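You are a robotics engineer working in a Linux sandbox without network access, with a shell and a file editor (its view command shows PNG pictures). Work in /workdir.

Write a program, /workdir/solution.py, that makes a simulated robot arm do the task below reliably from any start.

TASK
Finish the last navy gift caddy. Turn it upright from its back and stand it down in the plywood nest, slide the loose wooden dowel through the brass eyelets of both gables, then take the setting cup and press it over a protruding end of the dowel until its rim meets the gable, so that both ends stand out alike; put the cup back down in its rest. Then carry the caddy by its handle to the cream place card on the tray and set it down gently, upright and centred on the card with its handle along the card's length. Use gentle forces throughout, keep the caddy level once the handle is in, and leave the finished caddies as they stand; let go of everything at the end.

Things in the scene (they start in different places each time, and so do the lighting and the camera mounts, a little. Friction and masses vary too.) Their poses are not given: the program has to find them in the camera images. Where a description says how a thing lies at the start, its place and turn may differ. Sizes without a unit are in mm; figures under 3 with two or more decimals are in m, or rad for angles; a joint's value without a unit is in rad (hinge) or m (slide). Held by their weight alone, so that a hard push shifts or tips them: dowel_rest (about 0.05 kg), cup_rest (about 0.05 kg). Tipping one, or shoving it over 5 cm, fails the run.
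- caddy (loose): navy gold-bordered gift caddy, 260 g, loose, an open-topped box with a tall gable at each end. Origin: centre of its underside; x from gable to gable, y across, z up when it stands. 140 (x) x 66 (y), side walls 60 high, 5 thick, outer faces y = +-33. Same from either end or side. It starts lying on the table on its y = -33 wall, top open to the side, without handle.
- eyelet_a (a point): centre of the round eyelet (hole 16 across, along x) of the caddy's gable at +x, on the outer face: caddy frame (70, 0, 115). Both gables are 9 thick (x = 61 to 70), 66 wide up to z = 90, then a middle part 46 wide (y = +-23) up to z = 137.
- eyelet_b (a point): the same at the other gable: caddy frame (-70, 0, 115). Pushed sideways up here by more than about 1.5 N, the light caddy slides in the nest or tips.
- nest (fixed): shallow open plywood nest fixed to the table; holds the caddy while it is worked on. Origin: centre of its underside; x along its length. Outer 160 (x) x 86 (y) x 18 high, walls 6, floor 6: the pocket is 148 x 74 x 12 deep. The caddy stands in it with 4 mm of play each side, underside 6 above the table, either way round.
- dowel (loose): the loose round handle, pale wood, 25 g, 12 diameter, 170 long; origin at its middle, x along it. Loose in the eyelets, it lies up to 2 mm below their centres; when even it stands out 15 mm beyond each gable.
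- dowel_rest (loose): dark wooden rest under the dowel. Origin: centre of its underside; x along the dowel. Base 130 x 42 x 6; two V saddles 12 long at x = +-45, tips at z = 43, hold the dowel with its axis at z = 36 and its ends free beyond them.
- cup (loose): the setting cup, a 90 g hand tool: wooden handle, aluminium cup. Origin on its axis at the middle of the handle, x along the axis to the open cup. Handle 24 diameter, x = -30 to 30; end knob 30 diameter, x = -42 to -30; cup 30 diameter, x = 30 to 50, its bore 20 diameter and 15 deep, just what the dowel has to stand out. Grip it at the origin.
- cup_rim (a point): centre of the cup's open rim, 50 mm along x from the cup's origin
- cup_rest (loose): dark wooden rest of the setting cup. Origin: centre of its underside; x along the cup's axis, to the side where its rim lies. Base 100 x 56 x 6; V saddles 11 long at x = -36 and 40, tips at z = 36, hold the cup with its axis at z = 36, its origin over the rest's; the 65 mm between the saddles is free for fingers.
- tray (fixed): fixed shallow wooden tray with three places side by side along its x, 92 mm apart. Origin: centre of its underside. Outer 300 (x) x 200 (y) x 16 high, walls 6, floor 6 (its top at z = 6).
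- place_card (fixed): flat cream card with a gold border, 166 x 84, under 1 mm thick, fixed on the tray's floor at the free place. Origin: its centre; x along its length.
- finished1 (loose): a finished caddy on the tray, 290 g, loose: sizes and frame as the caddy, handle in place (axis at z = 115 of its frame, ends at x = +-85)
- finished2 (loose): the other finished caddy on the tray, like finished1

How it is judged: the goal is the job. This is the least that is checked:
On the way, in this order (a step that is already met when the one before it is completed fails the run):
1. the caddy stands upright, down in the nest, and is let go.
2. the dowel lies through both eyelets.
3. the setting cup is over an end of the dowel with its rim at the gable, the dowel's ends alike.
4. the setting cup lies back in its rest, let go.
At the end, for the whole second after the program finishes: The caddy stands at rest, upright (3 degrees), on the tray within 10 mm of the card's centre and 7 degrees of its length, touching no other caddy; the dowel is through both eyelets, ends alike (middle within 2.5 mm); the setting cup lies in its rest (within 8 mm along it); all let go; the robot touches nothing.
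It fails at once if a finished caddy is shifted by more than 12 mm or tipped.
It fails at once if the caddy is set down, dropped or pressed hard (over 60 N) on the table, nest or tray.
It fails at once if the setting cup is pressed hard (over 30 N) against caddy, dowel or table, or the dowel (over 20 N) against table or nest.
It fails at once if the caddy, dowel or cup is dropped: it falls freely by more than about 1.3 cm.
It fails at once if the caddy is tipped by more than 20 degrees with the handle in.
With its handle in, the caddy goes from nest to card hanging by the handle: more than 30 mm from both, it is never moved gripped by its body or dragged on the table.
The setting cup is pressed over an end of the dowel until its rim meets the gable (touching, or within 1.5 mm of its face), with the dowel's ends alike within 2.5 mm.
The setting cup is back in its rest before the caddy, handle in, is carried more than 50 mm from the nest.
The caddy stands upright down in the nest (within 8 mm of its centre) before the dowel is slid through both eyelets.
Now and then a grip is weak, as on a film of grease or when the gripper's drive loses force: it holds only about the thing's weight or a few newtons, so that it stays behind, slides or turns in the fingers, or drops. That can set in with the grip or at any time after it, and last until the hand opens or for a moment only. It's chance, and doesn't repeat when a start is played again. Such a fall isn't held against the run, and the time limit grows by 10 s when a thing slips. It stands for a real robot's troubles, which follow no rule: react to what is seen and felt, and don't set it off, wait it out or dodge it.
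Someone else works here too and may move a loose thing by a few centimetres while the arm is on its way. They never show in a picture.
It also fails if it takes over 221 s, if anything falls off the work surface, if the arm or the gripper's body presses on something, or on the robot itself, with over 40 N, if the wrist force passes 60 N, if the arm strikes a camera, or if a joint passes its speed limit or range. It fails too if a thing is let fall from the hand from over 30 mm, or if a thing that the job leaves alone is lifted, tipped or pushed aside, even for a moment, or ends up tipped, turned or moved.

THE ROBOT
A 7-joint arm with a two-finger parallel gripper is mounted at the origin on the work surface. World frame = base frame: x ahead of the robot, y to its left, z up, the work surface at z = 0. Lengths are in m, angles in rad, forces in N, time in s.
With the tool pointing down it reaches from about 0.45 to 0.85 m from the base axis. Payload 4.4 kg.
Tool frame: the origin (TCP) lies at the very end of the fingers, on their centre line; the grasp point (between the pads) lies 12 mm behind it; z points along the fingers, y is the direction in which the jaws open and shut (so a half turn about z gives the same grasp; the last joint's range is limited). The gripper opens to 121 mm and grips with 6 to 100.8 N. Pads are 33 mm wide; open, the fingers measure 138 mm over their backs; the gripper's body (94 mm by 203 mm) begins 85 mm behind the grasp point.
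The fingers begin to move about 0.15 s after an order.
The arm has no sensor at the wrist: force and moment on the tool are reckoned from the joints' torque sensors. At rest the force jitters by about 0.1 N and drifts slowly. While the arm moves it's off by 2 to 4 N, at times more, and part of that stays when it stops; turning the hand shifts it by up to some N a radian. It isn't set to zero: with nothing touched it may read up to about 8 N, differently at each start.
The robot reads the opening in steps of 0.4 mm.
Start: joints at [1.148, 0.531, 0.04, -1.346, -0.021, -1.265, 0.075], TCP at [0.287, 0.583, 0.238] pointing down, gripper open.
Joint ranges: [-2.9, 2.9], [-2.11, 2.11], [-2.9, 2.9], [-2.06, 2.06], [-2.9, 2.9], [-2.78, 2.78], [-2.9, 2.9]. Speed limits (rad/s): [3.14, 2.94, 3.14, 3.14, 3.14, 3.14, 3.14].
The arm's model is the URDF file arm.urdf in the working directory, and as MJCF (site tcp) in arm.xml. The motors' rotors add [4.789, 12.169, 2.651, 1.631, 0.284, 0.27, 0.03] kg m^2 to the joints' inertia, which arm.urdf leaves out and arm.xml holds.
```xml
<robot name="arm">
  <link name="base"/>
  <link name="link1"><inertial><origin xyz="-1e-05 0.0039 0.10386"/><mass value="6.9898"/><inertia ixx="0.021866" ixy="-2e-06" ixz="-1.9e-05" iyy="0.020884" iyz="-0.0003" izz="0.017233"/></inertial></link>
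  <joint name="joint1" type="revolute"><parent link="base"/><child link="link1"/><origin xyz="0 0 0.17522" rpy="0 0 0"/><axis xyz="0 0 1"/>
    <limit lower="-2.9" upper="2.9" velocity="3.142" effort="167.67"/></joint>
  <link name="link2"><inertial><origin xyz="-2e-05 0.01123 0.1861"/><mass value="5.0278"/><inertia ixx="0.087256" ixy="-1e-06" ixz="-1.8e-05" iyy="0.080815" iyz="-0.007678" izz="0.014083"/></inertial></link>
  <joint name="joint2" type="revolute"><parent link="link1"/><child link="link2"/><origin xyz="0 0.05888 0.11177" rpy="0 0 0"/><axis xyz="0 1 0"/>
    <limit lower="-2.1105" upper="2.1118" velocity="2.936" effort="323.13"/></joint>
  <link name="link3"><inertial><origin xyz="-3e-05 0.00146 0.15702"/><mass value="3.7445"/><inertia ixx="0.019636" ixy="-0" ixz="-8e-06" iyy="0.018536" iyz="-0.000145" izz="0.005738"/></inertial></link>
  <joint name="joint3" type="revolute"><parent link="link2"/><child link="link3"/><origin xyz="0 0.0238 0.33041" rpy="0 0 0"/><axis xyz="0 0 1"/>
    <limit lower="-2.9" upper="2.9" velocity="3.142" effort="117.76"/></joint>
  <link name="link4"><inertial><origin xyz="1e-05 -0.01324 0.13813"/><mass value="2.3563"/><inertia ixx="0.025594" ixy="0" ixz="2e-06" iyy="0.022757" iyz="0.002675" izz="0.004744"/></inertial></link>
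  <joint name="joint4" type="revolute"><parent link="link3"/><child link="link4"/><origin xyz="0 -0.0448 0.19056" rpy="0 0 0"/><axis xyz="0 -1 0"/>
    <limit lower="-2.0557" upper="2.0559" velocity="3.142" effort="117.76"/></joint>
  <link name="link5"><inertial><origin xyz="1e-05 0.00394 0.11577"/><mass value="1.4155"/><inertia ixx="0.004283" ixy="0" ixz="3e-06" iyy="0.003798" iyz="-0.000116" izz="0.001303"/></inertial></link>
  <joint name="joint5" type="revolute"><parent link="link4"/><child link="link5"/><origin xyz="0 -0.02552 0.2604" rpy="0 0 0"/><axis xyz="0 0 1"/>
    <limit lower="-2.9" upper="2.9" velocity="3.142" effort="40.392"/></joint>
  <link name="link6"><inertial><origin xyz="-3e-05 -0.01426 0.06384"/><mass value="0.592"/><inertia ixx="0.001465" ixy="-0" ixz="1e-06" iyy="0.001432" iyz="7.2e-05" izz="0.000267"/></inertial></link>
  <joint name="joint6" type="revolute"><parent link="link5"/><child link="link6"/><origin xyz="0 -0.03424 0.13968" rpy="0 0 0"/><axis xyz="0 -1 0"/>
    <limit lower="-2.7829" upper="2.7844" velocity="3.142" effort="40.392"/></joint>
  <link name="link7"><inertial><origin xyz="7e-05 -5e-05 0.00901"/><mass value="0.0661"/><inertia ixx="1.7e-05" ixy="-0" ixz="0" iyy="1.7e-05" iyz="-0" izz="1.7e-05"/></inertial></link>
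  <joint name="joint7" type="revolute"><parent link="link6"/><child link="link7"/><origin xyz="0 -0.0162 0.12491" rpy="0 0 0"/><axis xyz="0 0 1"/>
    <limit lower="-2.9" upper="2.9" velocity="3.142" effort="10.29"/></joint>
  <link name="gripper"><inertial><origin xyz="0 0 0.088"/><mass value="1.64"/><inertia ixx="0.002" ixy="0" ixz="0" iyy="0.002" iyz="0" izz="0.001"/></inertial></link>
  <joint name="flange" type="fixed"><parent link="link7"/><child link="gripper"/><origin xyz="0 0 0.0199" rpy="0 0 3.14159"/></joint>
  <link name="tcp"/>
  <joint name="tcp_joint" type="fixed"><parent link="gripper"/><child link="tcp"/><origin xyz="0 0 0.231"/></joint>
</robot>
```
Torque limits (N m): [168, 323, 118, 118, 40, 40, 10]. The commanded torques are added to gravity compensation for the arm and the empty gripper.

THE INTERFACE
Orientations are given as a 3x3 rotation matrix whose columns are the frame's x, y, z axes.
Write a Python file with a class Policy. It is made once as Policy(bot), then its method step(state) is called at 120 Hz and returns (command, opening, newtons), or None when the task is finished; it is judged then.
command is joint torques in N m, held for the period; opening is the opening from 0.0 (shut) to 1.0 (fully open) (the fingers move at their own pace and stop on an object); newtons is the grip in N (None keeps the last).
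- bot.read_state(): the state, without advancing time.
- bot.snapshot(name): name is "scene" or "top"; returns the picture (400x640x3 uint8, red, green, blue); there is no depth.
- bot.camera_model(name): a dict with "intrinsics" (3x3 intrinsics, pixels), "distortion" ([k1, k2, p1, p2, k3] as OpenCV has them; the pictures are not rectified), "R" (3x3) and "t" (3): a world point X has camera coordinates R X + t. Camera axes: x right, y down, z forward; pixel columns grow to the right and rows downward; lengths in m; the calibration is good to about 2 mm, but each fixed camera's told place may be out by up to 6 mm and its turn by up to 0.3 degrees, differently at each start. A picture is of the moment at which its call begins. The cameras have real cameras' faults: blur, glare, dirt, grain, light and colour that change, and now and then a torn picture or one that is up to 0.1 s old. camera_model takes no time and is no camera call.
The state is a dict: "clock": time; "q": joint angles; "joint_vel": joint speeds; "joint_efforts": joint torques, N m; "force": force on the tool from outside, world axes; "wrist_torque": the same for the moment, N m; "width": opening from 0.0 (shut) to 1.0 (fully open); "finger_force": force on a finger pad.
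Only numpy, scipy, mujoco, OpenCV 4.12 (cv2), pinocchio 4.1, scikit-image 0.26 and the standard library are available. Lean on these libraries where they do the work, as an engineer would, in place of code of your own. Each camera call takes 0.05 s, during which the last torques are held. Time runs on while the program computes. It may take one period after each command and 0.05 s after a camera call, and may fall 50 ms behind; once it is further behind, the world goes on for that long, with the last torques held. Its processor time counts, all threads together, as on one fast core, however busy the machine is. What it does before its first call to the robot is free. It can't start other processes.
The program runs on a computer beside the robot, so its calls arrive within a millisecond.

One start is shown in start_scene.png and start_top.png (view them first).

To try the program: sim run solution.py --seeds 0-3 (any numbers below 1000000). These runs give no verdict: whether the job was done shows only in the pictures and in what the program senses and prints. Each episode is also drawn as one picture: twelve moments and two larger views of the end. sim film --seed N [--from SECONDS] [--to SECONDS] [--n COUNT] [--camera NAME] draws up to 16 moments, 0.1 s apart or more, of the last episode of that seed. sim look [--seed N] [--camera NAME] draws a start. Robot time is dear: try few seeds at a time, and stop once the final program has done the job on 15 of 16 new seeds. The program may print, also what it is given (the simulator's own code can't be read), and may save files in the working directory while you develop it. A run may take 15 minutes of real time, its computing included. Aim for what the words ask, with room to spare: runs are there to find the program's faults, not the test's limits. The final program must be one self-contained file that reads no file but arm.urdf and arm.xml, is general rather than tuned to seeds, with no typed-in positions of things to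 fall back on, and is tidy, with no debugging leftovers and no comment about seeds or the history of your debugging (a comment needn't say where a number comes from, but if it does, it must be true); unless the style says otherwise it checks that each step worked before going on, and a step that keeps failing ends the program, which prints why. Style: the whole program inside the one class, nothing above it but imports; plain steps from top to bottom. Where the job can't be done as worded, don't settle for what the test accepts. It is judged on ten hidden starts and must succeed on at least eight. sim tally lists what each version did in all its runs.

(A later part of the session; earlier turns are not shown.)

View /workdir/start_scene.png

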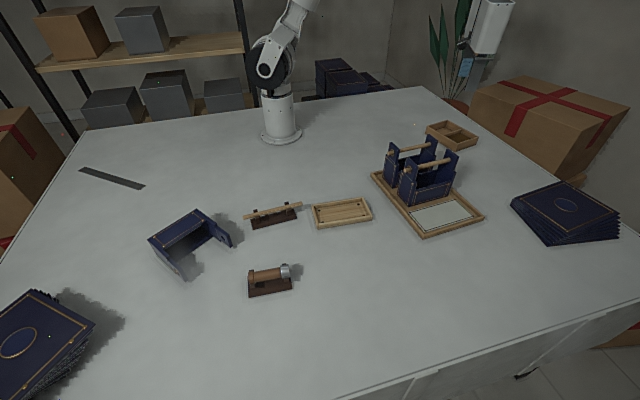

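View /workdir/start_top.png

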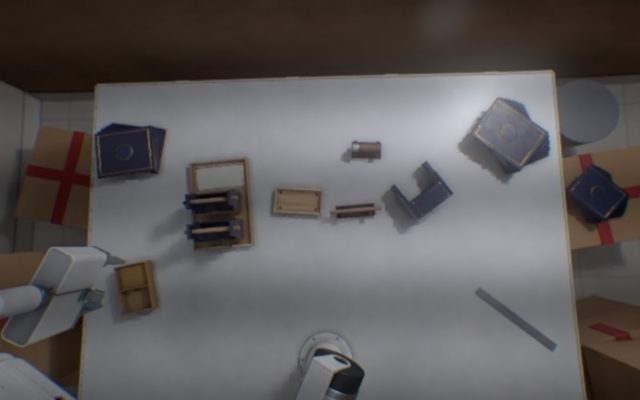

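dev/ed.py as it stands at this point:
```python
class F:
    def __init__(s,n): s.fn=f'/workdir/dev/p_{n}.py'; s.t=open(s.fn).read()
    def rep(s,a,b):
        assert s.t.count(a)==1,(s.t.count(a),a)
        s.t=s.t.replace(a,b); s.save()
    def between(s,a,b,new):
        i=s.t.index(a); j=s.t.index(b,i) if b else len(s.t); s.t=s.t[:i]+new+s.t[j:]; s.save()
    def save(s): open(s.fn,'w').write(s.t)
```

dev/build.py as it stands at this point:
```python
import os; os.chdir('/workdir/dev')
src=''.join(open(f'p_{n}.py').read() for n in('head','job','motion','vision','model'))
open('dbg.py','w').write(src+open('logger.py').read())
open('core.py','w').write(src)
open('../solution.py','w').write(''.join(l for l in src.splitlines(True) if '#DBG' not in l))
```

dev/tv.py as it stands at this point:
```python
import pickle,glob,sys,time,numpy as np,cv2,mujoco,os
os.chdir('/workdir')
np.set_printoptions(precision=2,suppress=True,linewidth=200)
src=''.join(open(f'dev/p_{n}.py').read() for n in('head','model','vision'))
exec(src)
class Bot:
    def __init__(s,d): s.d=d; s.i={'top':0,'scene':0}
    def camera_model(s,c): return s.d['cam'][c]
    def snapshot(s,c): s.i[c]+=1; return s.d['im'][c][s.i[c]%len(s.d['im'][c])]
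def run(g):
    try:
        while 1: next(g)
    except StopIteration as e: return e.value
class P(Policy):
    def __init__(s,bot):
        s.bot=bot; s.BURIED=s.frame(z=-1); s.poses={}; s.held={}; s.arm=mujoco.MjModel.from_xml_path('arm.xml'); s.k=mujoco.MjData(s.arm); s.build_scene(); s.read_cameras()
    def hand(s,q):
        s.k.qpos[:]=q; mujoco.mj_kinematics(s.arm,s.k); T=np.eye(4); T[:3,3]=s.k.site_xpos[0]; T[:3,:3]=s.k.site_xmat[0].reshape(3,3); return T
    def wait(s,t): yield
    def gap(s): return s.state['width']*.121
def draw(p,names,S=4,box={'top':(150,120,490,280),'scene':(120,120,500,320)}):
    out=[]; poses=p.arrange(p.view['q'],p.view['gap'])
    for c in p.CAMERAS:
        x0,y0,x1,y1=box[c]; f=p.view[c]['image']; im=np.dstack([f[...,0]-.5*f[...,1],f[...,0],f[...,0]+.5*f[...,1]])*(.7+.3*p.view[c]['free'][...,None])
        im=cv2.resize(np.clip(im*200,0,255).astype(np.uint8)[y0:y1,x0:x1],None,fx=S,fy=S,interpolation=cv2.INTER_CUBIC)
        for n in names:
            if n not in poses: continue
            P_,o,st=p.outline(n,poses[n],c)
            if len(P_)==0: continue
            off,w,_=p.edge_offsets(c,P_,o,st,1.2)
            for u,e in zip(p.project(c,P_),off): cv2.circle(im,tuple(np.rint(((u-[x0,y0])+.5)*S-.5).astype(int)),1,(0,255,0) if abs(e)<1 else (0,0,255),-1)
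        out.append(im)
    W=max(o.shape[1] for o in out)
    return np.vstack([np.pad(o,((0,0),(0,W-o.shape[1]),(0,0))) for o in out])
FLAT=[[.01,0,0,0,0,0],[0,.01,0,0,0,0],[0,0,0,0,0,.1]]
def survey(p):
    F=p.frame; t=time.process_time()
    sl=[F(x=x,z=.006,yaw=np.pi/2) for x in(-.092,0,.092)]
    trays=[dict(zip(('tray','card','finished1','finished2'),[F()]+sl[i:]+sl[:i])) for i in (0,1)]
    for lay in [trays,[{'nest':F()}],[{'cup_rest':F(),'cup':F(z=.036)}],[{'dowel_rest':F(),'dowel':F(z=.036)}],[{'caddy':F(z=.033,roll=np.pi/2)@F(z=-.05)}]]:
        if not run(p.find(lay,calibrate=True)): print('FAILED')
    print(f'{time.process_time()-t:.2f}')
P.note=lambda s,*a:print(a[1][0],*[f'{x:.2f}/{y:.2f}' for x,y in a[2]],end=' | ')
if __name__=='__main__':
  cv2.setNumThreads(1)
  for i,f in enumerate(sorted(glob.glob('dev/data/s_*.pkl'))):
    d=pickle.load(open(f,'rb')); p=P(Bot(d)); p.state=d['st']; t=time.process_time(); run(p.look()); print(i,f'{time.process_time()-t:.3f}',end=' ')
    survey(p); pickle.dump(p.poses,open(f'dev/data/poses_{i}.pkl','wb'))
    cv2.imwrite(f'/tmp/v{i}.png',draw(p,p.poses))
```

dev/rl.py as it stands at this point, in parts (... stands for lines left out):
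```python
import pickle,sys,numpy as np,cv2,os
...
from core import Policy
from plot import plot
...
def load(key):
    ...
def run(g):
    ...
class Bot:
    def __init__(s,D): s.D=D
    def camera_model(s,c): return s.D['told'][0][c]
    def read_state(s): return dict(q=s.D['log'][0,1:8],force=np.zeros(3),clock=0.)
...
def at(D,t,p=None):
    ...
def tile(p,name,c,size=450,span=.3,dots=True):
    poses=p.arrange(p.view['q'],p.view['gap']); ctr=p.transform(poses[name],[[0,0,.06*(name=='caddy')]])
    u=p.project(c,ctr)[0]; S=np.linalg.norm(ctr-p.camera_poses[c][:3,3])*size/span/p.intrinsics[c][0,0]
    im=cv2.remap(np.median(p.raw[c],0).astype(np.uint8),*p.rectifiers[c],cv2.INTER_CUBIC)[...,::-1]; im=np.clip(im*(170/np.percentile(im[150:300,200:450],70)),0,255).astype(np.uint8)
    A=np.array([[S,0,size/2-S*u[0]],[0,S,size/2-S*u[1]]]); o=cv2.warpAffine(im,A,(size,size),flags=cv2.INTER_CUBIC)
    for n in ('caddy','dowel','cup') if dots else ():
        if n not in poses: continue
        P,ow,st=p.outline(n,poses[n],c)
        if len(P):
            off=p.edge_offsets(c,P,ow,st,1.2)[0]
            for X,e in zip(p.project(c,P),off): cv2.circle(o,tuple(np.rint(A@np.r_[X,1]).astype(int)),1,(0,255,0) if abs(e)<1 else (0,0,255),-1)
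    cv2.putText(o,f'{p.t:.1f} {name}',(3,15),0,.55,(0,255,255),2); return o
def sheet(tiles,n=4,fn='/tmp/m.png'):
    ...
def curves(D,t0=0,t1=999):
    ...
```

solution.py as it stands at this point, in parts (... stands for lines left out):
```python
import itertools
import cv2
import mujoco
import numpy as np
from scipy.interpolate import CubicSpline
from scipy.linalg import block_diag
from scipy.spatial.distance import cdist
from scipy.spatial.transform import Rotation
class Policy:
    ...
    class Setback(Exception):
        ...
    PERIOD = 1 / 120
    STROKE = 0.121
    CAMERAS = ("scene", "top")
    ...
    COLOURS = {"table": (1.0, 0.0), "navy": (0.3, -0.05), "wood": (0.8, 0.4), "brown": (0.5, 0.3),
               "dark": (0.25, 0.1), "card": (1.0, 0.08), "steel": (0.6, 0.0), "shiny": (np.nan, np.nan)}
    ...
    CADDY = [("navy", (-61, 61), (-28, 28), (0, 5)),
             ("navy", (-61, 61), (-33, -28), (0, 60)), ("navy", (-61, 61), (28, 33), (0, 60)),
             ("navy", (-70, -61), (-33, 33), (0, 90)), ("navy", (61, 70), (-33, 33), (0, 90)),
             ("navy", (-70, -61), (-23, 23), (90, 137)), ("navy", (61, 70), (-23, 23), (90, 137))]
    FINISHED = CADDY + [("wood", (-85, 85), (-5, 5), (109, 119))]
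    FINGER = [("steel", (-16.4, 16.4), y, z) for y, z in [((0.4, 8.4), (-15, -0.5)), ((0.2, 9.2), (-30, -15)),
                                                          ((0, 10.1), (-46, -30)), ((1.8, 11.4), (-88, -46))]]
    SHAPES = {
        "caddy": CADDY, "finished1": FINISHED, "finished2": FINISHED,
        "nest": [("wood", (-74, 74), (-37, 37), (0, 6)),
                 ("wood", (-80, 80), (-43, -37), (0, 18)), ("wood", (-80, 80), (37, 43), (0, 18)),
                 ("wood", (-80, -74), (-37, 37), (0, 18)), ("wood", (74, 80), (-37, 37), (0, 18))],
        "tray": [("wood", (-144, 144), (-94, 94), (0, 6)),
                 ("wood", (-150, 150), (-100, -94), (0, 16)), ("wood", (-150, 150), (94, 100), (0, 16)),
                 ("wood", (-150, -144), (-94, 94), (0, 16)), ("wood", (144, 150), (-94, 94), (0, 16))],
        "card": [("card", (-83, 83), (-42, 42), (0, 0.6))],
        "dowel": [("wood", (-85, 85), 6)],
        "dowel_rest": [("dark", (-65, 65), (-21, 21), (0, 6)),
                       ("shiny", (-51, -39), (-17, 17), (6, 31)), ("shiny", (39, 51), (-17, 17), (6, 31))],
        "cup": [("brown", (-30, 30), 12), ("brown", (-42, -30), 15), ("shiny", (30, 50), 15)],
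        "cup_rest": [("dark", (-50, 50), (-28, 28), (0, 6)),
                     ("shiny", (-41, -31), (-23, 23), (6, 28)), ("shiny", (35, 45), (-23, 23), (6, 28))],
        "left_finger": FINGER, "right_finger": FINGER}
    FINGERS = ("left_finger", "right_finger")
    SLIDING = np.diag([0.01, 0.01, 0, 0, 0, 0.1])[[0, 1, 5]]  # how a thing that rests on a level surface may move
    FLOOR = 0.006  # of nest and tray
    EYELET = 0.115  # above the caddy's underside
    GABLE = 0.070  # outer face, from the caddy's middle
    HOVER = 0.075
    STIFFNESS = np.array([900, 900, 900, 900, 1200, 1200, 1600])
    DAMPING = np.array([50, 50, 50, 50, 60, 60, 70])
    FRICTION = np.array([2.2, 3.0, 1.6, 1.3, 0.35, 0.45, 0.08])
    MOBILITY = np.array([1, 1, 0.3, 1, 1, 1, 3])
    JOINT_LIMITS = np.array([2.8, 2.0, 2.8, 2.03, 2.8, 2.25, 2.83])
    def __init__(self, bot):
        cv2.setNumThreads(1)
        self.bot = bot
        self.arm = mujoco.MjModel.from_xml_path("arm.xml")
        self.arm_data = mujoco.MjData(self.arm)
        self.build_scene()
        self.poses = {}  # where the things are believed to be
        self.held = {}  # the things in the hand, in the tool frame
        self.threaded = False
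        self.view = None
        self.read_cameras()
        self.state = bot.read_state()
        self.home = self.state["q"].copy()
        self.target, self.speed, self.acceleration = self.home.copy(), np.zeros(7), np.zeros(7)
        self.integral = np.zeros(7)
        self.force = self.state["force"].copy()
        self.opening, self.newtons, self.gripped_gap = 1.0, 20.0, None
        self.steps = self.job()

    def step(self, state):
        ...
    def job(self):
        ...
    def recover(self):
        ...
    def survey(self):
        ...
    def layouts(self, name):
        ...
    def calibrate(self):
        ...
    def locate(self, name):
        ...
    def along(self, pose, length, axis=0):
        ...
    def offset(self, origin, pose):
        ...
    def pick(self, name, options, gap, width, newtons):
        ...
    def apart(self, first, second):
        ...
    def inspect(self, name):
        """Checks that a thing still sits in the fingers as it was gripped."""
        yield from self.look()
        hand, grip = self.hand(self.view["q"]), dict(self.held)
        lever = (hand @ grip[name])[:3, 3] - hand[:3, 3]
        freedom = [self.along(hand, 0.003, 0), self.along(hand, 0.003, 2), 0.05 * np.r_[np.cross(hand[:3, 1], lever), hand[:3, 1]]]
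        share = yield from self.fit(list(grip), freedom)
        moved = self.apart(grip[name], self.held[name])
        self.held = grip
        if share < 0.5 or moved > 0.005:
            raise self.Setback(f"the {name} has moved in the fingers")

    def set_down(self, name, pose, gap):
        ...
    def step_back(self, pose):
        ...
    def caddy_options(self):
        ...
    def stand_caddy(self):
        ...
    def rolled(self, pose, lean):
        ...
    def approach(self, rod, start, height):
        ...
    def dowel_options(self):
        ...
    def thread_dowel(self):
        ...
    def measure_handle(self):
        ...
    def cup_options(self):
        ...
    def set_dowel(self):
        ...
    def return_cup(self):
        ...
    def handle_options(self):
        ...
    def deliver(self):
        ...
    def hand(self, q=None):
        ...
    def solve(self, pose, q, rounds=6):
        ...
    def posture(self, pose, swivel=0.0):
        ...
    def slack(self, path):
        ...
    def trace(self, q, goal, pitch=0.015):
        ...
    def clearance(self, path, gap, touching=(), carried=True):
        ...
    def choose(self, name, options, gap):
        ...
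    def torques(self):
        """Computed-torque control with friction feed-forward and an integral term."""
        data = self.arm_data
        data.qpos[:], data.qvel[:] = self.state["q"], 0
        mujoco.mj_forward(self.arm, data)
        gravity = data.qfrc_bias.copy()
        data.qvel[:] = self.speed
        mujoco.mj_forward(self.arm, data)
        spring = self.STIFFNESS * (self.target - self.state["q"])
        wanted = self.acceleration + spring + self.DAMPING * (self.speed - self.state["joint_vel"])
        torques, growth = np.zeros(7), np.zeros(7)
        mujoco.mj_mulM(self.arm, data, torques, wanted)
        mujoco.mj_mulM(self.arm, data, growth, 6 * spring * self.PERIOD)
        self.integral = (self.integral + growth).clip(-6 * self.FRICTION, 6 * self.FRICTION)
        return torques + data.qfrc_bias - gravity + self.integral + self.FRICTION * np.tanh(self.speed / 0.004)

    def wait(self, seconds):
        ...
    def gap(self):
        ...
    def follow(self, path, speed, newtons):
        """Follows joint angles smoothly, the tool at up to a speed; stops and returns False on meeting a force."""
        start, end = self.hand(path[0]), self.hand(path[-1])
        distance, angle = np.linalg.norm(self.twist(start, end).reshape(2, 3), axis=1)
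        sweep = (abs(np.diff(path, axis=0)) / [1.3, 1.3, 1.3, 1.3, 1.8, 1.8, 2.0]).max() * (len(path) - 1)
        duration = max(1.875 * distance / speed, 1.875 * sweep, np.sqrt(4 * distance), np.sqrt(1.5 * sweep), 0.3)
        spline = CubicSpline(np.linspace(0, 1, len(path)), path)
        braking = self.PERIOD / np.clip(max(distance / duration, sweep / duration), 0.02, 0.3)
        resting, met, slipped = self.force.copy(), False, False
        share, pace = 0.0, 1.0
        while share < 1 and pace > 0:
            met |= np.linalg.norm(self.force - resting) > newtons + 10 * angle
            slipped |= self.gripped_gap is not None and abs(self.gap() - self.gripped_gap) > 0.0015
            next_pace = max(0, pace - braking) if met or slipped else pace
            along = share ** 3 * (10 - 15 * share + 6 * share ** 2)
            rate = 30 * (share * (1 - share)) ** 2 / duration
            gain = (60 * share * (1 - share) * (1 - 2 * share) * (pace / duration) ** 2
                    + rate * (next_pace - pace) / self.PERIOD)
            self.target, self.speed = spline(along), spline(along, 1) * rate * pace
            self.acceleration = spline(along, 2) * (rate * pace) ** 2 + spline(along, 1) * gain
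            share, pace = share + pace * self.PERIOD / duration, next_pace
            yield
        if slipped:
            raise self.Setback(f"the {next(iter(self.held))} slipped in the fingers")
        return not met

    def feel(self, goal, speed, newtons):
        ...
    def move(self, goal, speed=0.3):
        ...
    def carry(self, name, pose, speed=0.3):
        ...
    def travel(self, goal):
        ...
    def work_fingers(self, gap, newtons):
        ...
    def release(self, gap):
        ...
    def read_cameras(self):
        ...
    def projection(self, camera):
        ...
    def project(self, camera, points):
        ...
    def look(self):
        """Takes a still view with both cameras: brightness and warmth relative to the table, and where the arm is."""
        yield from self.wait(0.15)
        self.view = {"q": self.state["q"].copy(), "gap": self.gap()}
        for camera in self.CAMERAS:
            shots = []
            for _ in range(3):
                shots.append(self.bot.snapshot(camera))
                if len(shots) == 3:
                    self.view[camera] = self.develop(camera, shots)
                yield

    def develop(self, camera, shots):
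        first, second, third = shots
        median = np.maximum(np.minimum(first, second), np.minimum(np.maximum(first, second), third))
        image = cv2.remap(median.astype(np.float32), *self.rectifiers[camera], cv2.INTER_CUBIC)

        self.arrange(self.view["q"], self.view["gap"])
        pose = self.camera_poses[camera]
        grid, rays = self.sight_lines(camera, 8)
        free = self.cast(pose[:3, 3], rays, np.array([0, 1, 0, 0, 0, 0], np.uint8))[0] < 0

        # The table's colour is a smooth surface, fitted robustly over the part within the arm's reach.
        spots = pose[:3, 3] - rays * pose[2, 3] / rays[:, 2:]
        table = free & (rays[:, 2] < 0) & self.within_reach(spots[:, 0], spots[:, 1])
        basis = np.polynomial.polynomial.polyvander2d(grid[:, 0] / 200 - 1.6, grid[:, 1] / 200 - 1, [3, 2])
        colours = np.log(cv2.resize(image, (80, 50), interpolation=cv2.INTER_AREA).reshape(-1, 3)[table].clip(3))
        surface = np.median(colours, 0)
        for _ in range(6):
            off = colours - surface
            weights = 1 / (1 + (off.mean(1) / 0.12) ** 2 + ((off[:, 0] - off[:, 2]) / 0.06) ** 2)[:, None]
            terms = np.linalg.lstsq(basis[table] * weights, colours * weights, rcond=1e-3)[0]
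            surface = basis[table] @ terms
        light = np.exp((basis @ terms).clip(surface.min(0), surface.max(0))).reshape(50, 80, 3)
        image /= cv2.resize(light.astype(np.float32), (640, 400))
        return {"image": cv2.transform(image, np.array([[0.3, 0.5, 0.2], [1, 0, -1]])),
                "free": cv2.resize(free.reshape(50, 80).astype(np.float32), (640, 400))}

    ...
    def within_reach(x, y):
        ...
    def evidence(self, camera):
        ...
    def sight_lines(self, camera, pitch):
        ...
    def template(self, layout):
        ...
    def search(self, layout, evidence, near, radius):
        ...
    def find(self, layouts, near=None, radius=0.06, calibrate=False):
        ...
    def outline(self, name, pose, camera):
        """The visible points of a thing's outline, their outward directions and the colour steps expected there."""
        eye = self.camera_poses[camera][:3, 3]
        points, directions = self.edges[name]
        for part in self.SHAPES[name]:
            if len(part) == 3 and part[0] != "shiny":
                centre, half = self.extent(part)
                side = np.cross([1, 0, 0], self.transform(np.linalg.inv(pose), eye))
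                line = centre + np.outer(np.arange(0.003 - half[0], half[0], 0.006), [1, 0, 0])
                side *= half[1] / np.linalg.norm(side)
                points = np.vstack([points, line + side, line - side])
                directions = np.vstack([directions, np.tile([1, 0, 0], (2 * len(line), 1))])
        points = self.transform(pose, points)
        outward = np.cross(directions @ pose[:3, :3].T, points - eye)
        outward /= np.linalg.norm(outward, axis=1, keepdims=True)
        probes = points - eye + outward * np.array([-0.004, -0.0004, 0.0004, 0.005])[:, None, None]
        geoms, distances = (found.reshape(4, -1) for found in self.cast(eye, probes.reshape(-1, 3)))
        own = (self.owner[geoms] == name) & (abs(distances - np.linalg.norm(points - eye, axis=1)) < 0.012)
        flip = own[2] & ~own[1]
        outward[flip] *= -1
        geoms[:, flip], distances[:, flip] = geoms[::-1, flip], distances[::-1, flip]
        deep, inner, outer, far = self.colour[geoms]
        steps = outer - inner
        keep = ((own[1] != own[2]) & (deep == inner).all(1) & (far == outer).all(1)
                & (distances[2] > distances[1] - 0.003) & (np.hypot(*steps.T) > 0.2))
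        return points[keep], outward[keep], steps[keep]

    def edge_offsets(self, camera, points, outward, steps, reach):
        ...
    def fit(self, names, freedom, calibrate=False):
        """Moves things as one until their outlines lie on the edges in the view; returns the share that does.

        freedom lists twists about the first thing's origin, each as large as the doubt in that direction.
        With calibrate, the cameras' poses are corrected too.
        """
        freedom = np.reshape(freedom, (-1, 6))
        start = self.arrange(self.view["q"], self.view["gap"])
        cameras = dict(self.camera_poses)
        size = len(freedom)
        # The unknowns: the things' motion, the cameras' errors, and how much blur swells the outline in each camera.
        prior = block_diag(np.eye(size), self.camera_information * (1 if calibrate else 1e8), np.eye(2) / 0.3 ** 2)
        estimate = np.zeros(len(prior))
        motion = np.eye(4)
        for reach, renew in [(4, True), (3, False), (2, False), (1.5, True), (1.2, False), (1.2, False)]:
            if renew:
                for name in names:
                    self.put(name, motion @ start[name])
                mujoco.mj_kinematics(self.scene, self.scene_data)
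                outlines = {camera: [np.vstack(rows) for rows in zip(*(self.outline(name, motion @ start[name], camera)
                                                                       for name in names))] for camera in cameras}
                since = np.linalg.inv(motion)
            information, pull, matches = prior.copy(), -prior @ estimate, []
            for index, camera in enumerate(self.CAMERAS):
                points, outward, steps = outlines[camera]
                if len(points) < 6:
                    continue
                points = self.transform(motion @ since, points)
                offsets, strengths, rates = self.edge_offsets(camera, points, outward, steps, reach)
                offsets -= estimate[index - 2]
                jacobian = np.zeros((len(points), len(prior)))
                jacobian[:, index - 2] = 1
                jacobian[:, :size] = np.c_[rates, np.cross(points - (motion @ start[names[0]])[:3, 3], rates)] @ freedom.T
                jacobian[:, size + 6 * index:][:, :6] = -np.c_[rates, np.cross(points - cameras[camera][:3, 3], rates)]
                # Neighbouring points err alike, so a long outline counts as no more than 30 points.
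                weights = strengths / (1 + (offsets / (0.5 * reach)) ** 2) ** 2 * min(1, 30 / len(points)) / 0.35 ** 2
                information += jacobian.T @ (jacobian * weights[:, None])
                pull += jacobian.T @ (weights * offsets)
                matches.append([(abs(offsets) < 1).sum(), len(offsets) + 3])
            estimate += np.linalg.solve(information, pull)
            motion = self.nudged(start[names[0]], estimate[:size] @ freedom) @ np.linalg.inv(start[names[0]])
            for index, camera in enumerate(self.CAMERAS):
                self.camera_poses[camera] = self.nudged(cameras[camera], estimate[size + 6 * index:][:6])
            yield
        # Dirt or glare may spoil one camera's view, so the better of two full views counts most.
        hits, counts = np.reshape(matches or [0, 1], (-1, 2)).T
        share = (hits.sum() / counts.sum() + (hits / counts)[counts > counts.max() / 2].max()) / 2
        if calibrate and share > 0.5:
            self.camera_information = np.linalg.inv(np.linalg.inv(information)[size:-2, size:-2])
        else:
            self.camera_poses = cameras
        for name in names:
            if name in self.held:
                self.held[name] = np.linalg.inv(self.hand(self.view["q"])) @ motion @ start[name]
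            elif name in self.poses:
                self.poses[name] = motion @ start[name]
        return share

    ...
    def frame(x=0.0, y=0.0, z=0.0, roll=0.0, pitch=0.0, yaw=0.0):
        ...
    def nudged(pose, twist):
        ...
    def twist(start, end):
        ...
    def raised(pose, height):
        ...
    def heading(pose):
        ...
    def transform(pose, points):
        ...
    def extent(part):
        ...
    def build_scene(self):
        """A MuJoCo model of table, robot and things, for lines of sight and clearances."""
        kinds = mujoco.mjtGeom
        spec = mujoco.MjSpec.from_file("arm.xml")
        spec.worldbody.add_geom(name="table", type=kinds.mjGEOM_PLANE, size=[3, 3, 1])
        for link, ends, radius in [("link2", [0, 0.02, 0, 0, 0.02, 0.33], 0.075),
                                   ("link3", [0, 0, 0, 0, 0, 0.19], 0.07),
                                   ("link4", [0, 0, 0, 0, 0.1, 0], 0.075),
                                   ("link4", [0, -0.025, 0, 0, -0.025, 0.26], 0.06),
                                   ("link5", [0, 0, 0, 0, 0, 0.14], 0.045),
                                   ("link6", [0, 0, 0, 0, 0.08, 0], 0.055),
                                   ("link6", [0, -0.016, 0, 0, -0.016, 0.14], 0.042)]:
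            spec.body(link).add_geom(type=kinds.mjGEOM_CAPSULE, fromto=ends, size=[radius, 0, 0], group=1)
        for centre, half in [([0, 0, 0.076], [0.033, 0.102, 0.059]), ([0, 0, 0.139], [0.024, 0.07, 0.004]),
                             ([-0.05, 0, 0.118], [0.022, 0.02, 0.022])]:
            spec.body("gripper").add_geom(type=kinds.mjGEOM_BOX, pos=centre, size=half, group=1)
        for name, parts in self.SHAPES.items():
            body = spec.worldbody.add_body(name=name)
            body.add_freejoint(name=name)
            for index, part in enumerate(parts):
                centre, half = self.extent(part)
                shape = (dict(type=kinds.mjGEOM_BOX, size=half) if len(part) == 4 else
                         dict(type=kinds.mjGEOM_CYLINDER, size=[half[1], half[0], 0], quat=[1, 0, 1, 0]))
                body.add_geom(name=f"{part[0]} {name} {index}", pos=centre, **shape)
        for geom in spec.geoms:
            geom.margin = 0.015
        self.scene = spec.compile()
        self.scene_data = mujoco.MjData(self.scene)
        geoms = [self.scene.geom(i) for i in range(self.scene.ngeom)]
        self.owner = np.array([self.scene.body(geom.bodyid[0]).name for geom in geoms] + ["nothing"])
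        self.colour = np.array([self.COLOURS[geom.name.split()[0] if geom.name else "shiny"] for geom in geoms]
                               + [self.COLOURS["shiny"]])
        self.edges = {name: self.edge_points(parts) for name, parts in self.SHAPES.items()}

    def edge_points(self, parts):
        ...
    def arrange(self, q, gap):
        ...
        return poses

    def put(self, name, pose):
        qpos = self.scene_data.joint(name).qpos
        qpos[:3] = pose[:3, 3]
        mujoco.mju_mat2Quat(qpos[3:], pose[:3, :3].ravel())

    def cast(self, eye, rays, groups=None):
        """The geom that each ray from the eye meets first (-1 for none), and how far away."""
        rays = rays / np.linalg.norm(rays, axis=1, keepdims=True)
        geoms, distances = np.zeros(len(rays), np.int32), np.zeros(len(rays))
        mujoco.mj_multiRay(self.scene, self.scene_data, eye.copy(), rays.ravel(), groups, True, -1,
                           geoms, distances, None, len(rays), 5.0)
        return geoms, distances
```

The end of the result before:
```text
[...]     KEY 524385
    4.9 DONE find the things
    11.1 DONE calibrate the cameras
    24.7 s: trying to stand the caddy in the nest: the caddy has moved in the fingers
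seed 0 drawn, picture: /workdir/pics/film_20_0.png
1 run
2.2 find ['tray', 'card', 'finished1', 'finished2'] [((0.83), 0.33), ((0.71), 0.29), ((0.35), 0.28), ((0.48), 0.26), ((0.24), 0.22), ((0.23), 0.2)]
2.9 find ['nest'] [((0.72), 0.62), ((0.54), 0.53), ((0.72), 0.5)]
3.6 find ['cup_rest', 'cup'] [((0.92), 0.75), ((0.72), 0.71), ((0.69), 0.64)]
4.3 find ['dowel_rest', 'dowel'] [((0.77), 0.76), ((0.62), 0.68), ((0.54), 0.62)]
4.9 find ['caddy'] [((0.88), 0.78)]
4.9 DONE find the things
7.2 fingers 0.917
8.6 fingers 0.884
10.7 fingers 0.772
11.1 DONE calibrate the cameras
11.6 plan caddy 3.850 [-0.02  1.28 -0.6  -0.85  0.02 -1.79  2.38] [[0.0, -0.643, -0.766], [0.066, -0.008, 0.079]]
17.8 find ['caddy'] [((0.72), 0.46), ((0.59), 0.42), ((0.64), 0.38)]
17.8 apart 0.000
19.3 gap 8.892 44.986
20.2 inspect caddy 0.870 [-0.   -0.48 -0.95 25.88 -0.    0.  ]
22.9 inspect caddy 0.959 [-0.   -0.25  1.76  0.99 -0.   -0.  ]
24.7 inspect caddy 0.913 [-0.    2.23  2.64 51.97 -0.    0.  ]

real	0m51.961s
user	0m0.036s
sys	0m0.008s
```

```bash
cd /workdir; python dev/rl.py 524385 caddy 17 30 .36
```

View /tmp/m.png

View /tmp/p.png

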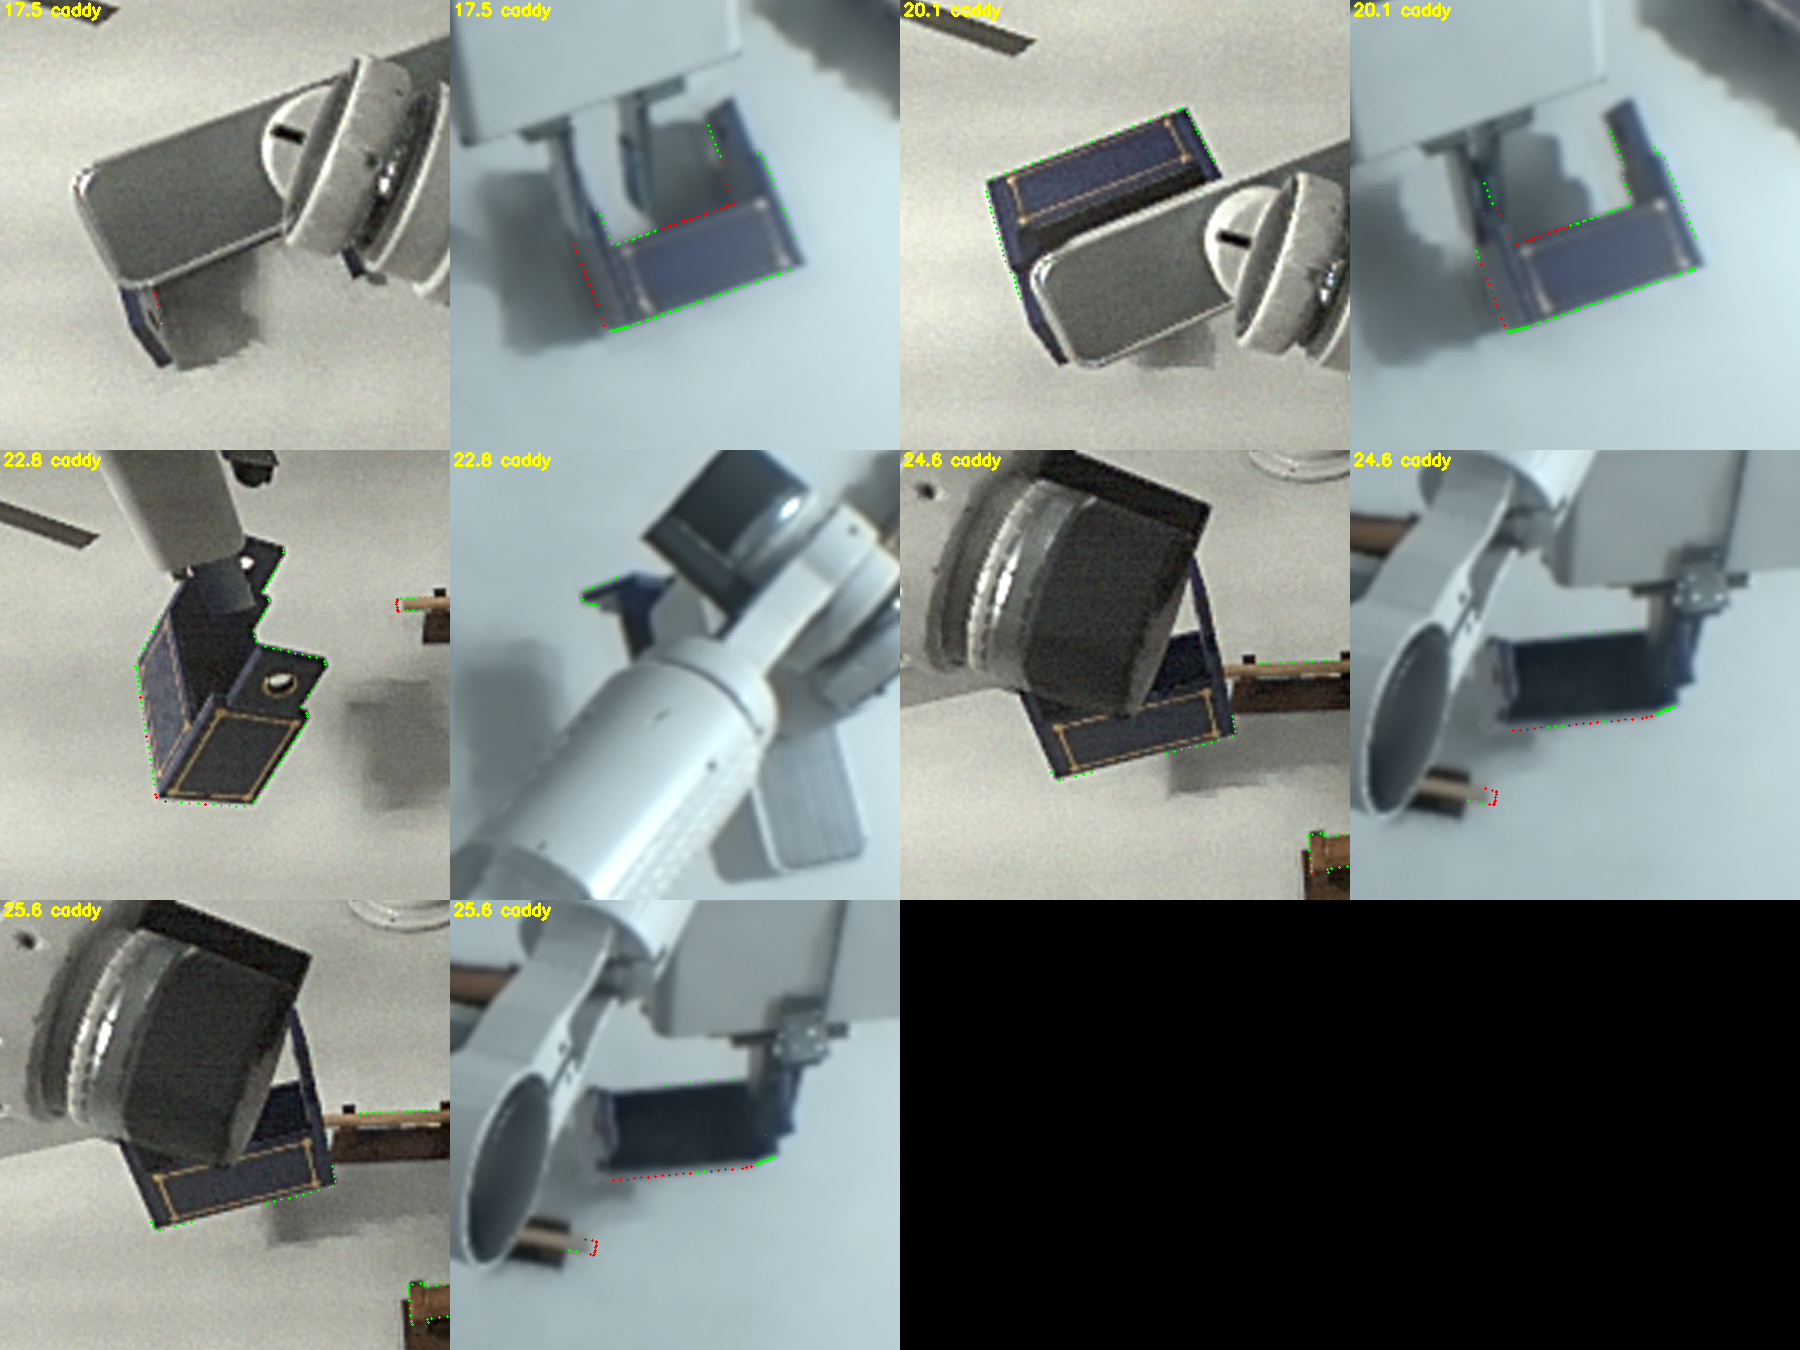

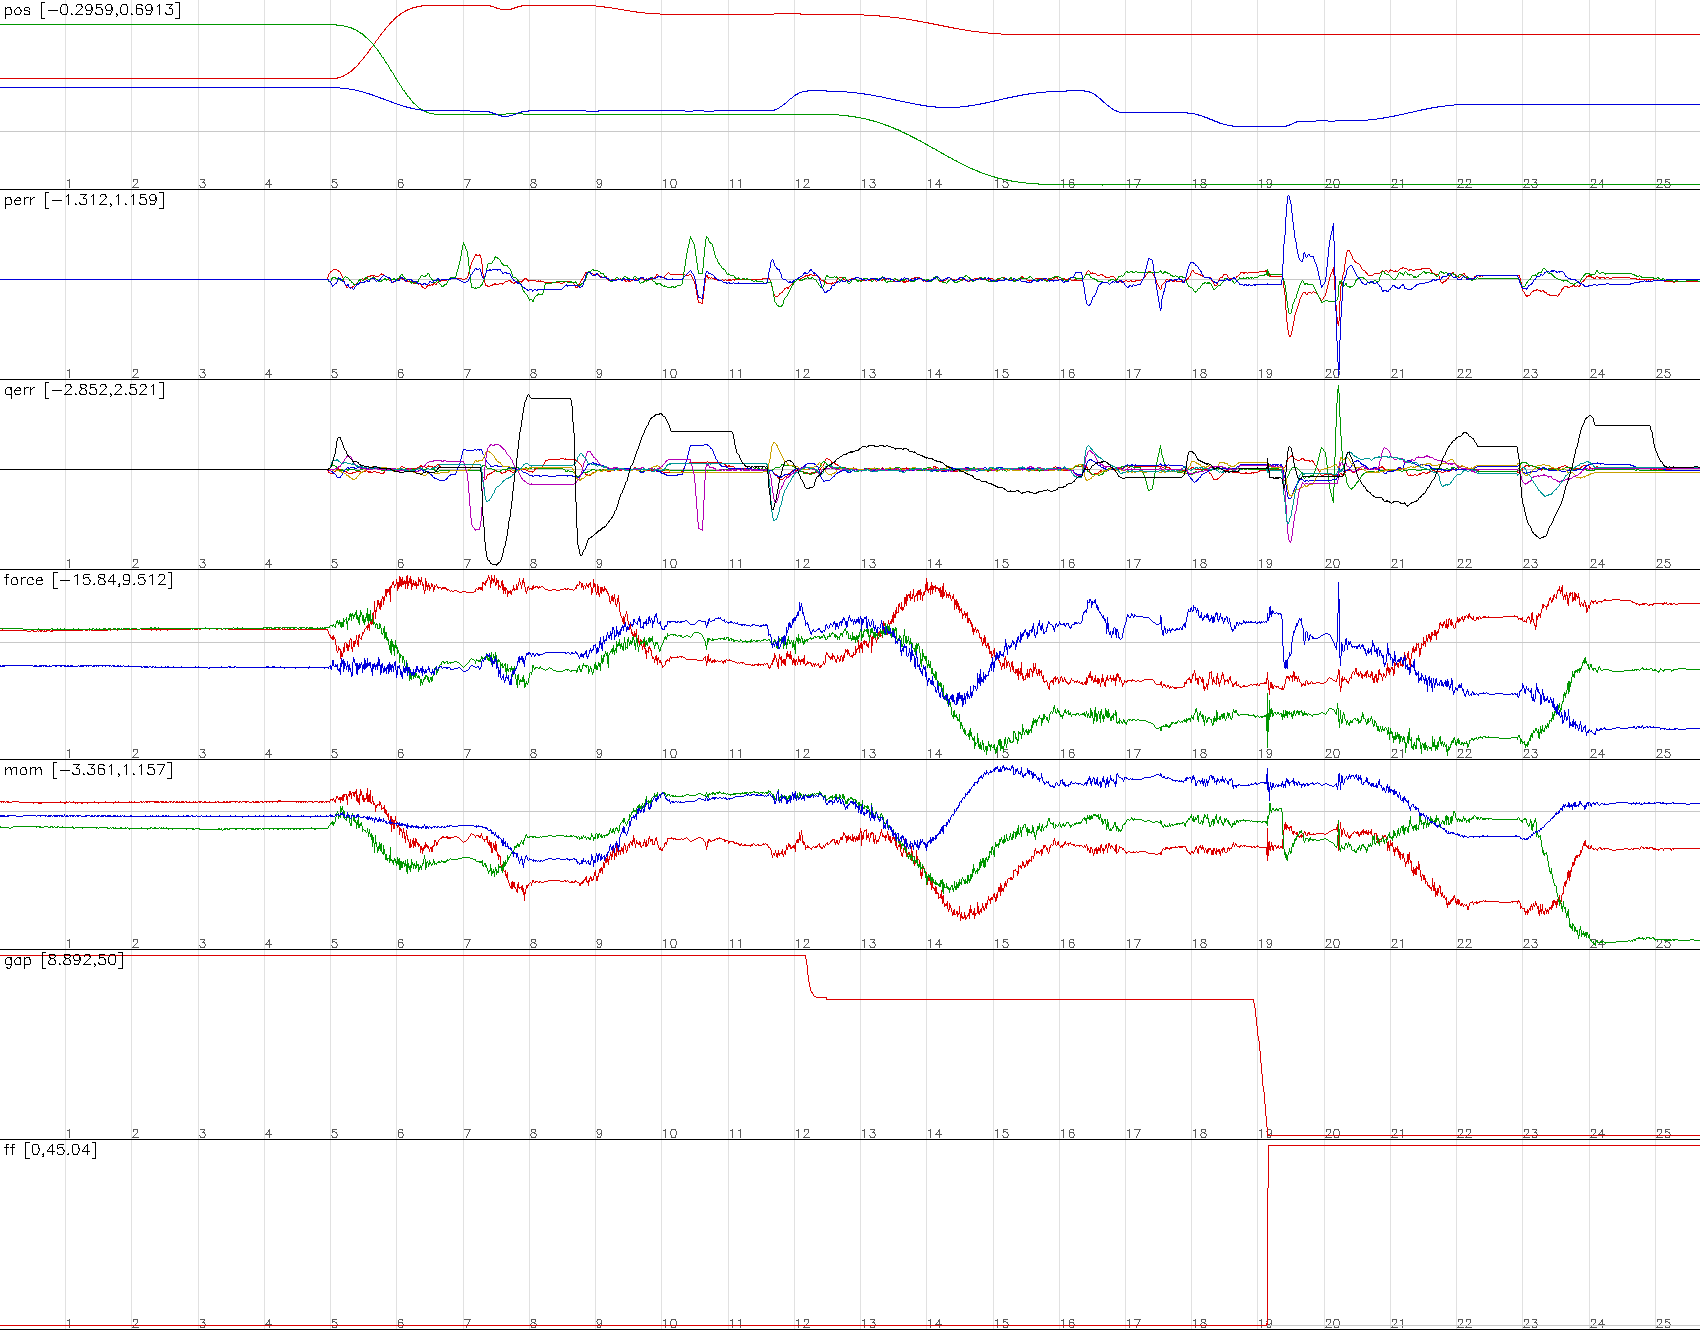

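```bash
cd /workdir/dev; python - <<'E'
from ed import F
m=F('model')
m.rep('''    def cast(self, eye, rays, groups=None):
        """The geom that each ray from the eye meets first (-1 for none), and how far away."""''','''    def cast(self, eye, rays, groups=(1, 1, 0, 0, 0, 0)):
        """The geom that each ray from the eye meets first (-1 for none), how far away, and how squarely."""''')
m.rep('''        geoms, distances = np.zeros(len(rays), np.int32), np.zeros(len(rays))
        mujoco.mj_multiRay(self.scene, self.scene_data, eye.copy(), rays.ravel(), groups, True, -1,
                           geoms, distances, None, len(rays), 5.0)
        return geoms, distances''','''        geoms, distances, normals = np.zeros(len(rays), np.int32), np.zeros(len(rays)), np.zeros(rays.size)
        mujoco.mj_multiRay(self.scene, self.scene_data, eye.copy(), rays.ravel(), np.array(groups, np.uint8), True, -1,
                           geoms, distances, normals, len(rays), 5.0)
        return geoms, distances, abs((rays * normals.reshape(-1, 3)).sum(1))''')
m.rep('''        for link, ends, radius in [''','''        for pose in self.camera_poses.values():
            spec.worldbody.add_geom(type=kinds.mjGEOM_SPHERE, pos=pose[:3, 3], size=[0.1, 0, 0], group=2)
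        for link, ends, radius in [''')
h=F('head')
h.rep("        self.build_scene()\n","        self.read_cameras()\n        self.build_scene()\n")
h.rep("        self.view = None\n        self.read_cameras()\n","        self.view = None\n        self.photographing = False\n")
v=F('vision')
v.rep("np.array([0, 1, 0, 0, 0, 0], np.uint8)","(0, 1, 0, 0, 0, 0)")
v.rep("geoms, distances = (found","geoms, distances, facing = (found")
v.rep("        return points[keep], outward[keep], steps[keep]","""        # A face seen at a glancing angle mirrors the table, so its edge is trusted less.
        trust = (np.where(flip, facing[2], facing[1]) / 0.4).clip(0.25, 1) ** 2
        return points[keep], outward[keep], steps[keep], trust[keep]""")
v.rep("[np.vstack(rows) for rows","[np.concatenate(rows) for rows")
v.rep("points, outward, steps = outlines[camera]","points, outward, steps, trust = outlines[camera]")
v.rep("weights = strengths / (1 + (offsets / (0.5 * reach)) ** 2) ** 2 * min(1, 30 / len(points)) / 0.35 ** 2","weights = trust * strengths / (1 + (offsets / (0.5 * reach)) ** 2) ** 2 * min(1, 30 / trust.sum()) / 0.35 ** 2")
v.rep("[(abs(offsets) < 1).sum(), len(offsets) + 3]","[trust @ (abs(offsets) < 1), trust.sum() + 3]")
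v.rep('''self.gap()}
        for camera in self.CAMERAS:''','''self.gap()}
        self.photographing = True
        yield
        for camera in self.CAMERAS:''')
v.rep('''                yield

    def develop''','''                yield
        self.photographing = False

    def develop''')
o=F('motion')
o.rep('''        torques, growth = np''','''        if self.photographing:  # camera calls hold the torques for long, which only soft gains can bear
            wanted, spring = 0.1 * wanted, 0 * spring
        torques, growth = np''')
o.rep("np.sqrt(4 * distance), np.sqrt(1.5 * sweep), 0.3)","np.sqrt(5 * distance), np.sqrt(1.5 * sweep), 0.35)")
j=F('job'); j.rep("moved > 0.005","moved > 0.009")
E
sed -i 's/P_,o,st=p.outline/P_,o,st,_=p.outline/; s/s.build_scene(); s.read_cameras()/s.read_cameras(); s.build_scene()/' tv.py; sed -i 's/P,ow,st=p.outline/P,ow,st,_=p.outline/' rl.py; python build.py; cd ..;  time sim run dev/dbg.py --seeds 0-1; python dev/rl.py 524385;python dev/rl.py 199475
```

```text
seed 0: stopped at 45.63 s: the program stopped with an error, or used up its computing time (45.63 s, 0.15 s of it while the program computed)
  peaks (forces smoothed over 0.04 s; joint_speed as a share of its limit): {'wrist_N': 5.31, 'joint_speed': 0.64}
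  printed:
    Traceback (most recent call last):
      File "/workdir/dev/dbg.py", line 1052, in step
        try: r=_Base.step(s,st)
               ~~~~~~~~~~^^^^^^
      File "/workdir/dev/dbg.py", line 93, in step
        next(self.steps)
        ~~~~^^^^^^^^^^^^
      File "/workdir/dev/dbg.py", line 112, in job
        yield from action()
      File "/workdir/dev/dbg.py", line 313, in thread_dowel
        yield from self.look()
      File "/workdir/dev/dbg.py", line 656, in look
        self.view[camera] = self.develop(camera, shots)
                            ~~~~~~~~~~~~^^^^^^^^^^^^^^^
      File "/workdir/dev/dbg.py", line 1049, in develop
        if c=='top': pickle.dump(('view',dict(t=s.state['clock'],q=s.view['q'],gap=s.view['gap'],im=dict(s.shots),poses=dict(s.poses),held=dict(s.held),cams=dict(s.camera_poses))),s.f)
                     ~~~~~~~~~~~^^^^^^^^^^^^^^^^^^^^^^^^^^^^^^^^^^^^^^^^^^^^^^^^^^^^^^^^^^^^^^^^^^^^^^^^^^^^^^^^^^^^^^^^^^^^^^^^^^^^^^^^^^^^^^^^^^^^^^^^^^^^^^^^^^^^^^^^^^^^^^^^^^^^^^^^
    OSError: [Errno 27] File too large
    KEY 524385
    5.0 DONE find the things
    11.2 DONE calibrate the cameras
    34.5 DONE stand the caddy in the nest
seed 1: stopped at 45.82 s: the program stopped with an error, or used up its computing time (45.82 s, 0.06 s of it while the program computed)
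  peaks (forces smoothed over 0.04 s; joint_speed as a share of its limit): {'wrist_N': 6.14, 'joint_speed': 0.64}
  printed:
    Traceback (most recent call last):
      File "/workdir/dev/dbg.py", line 1052, in step
        try: r=_Base.step(s,st)
               ~~~~~~~~~~^^^^^^
      File "/workdir/dev/dbg.py", line 93, in step
        next(self.steps)
        ~~~~^^^^^^^^^^^^
      File "/workdir/dev/dbg.py", line 112, in job
        yield from action()
      File "/workdir/dev/dbg.py", line 313, in thread_dowel
        yield from self.look()
      File "/workdir/dev/dbg.py", line 656, in look
        self.view[camera] = self.develop(camera, shots)
                            ~~~~~~~~~~~~^^^^^^^^^^^^^^^
      File "/workdir/dev/dbg.py", line 1049, in develop
        if c=='top': pickle.dump(('view',dict(t=s.state['clock'],q=s.view['q'],gap=s.view['gap'],im=dict(s.shots),poses=dict(s.poses),held=dict(s.held),cams=dict(s.camera_poses))),s.f)
                     ~~~~~~~~~~~^^^^^^^^^^^^^^^^^^^^^^^^^^^^^^^^^^^^^^^^^^^^^^^^^^^^^^^^^^^^^^^^^^^^^^^^^^^^^^^^^^^^^^^^^^^^^^^^^^^^^^^^^^^^^^^^^^^^^^^^^^^^^^^^^^^^^^^^^^^^^^^^^^^^^^^^
    OSError: [Errno 27] File too large
    KEY 199475
    4.7 DONE find the things
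    11.0 DONE calibrate the cameras
    35.4 DONE stand the caddy in the nest
seed 0 drawn, picture: /workdir/pics/film_22_0.png
seed 1 drawn, picture: /workdir/pics/film_22_1.png
2 run
2.2 find ['tray', 'card', 'finished1', 'finished2'] [((0.87), 0.33), ((0.6), 0.29), ((0.34), 0.28), ((0.48), 0.25), ((0.25), 0.21), ((0.22), 0.2)]
2.9 find ['nest'] [((0.77), 0.62), ((0.56), 0.55), ((0.77), 0.49)]
3.6 find ['cup_rest', 'cup'] [((0.94), 0.72), ((0.7), 0.69), ((0.77), 0.64)]
4.3 find ['dowel_rest', 'dowel'] [((0.76), 0.77), ((0.58), 0.68), ((0.56), 0.62)]
5.0 find ['caddy'] [((0.91), 0.77)]
5.0 DONE find the things
7.4 fingers 0.891
8.7 fingers 0.880
10.9 fingers 0.763
11.2 DONE calibrate the cameras
11.7 plan caddy 3.850 [-0.02  1.28 -0.6  -0.85  0.02 -1.79  2.38] [[0.0, -0.643, -0.766], [0.066, -0.008, 0.079]]
18.1 find ['caddy'] [((0.76), 0.46), ((0.67), 0.42), ((0.74), 0.38)]
18.1 apart 0.000
19.7 gap 8.892 44.985
20.6 inspect caddy 0.836 [-0.   -0.41 -0.99 23.03  0.    0.  ]
23.3 inspect caddy 0.952 [ 0.    0.04  2.53  1.21 -0.    0.  ]
25.0 inspect caddy 0.846 [-0.   -0.33  2.25 23.37 -0.   -0.  ]
27.8 inspect caddy 0.736 [ 0.   -0.38  1.25 -1.74 -0.   -0.  ]
30.5 set down caddy -1.229
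34.5 standing 0.920 [-0.64 -0.46  0.    0.    0.   -0.95]
34.5 DONE stand the caddy in the nest
36.5 plan dowel 4.880 [-0.26  0.54 -0.02 -1.78 -0.01 -1.07 -1.65] [[0.0, 0.247, -0.969], [-0.08, 0.003, -0.012]]
38.8 find ['dowel_rest', 'dowel'] [((0.73), 0.62), ((0.4), 0.53), ((0.55), 0.52)]
38.8 axial dowel [5.58 0.   0.  ]
38.8 apart 0.006
40.3 gap 11.212 29.985
41.3 inspect dowel 0.814 [ 0.34 -0.18  0.72 -0.   22.52  5.75]
42.2 inspect dowel 0.770 [-0.21 -0.1   0.39 -0.   10.38  2.65]
43.7 inspect dowel 0.854 [-0.73 -0.18  0.69  0.   16.73  4.27]
2.0 find ['tray', 'card', 'finished1', 'finished2'] [((0.86), 0.47), ((0.44), 0.34), ((0.37), 0.34)]
2.6 find ['nest'] [((0.93), 0.9)]
3.4 find ['cup_rest', 'cup'] [((0.9), 0.67), ((0.63), 0.64), ((0.61), 0.55)]
4.0 find ['dowel_rest', 'dowel'] [((0.92), 0.71), ((0.54), 0.59), ((0.55), 0.59)]
4.7 find ['caddy'] [((0.92), 0.7), ((0.56), 0.58)]
4.7 DONE find the things
7.2 fingers 0.847
8.5 fingers 0.886
10.7 fingers 0.825
11.0 DONE calibrate the cameras
11.3 plan caddy 4.260 [ 0.11  0.79 -0.2  -1.85 -1.06 -0.87  2.45] [[0.0, -0.643, -0.766], [-0.066, -0.008, 0.079]]
17.6 find ['caddy'] [((0.92), 0.62), ((0.68), 0.5), ((0.58), 0.49)]
17.6 apart 0.000
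19.1 gap 8.892 44.998
20.1 inspect caddy 0.879 [ 0.    0.31 -0.42 -4.15  0.   -0.  ]
23.2 inspect caddy 0.962 [ 0.   -0.24  0.16 -1.59 -0.   -0.  ]
25.1 inspect caddy 0.899 [-0.   -0.81 -0.62  0.53  0.    0.  ]
28.6 inspect caddy 0.915 [ 0.   -0.76 -1.15 -7.37  0.   -0.  ]
31.2 set down caddy 0.470
35.4 standing 0.909 [-0.13 -0.49  0.    0.    0.    3.87]
35.4 DONE stand the caddy in the nest
37.2 plan dowel 4.270 [-0.29  0.6  -0.02 -1.66 -0.08 -1.11  1.29] [[0.0, 0.247, -0.969], [-0.079, 0.003, -0.012]]
38.8 find ['dowel_rest', 'dowel'] [((0.93), 0.54), ((0.48), 0.43), ((0.49), 0.4)]
38.9 axial dowel [-2.11  0.    0.  ]
38.9 apart 0.002
40.4 gap 11.212 29.996
41.3 inspect dowel 0.900 [-0.5  -0.12  0.47  0.    3.67  0.94]
42.5 inspect dowel 0.909 [-0.81 -0.11  0.45  0.    5.92  1.51]
43.9 inspect dowel 0.813 [ 0.02 -0.02  0.08  0.    5.52  1.41]

real	1m29.991s
user	0m0.030s
sys	0m0.013s
```

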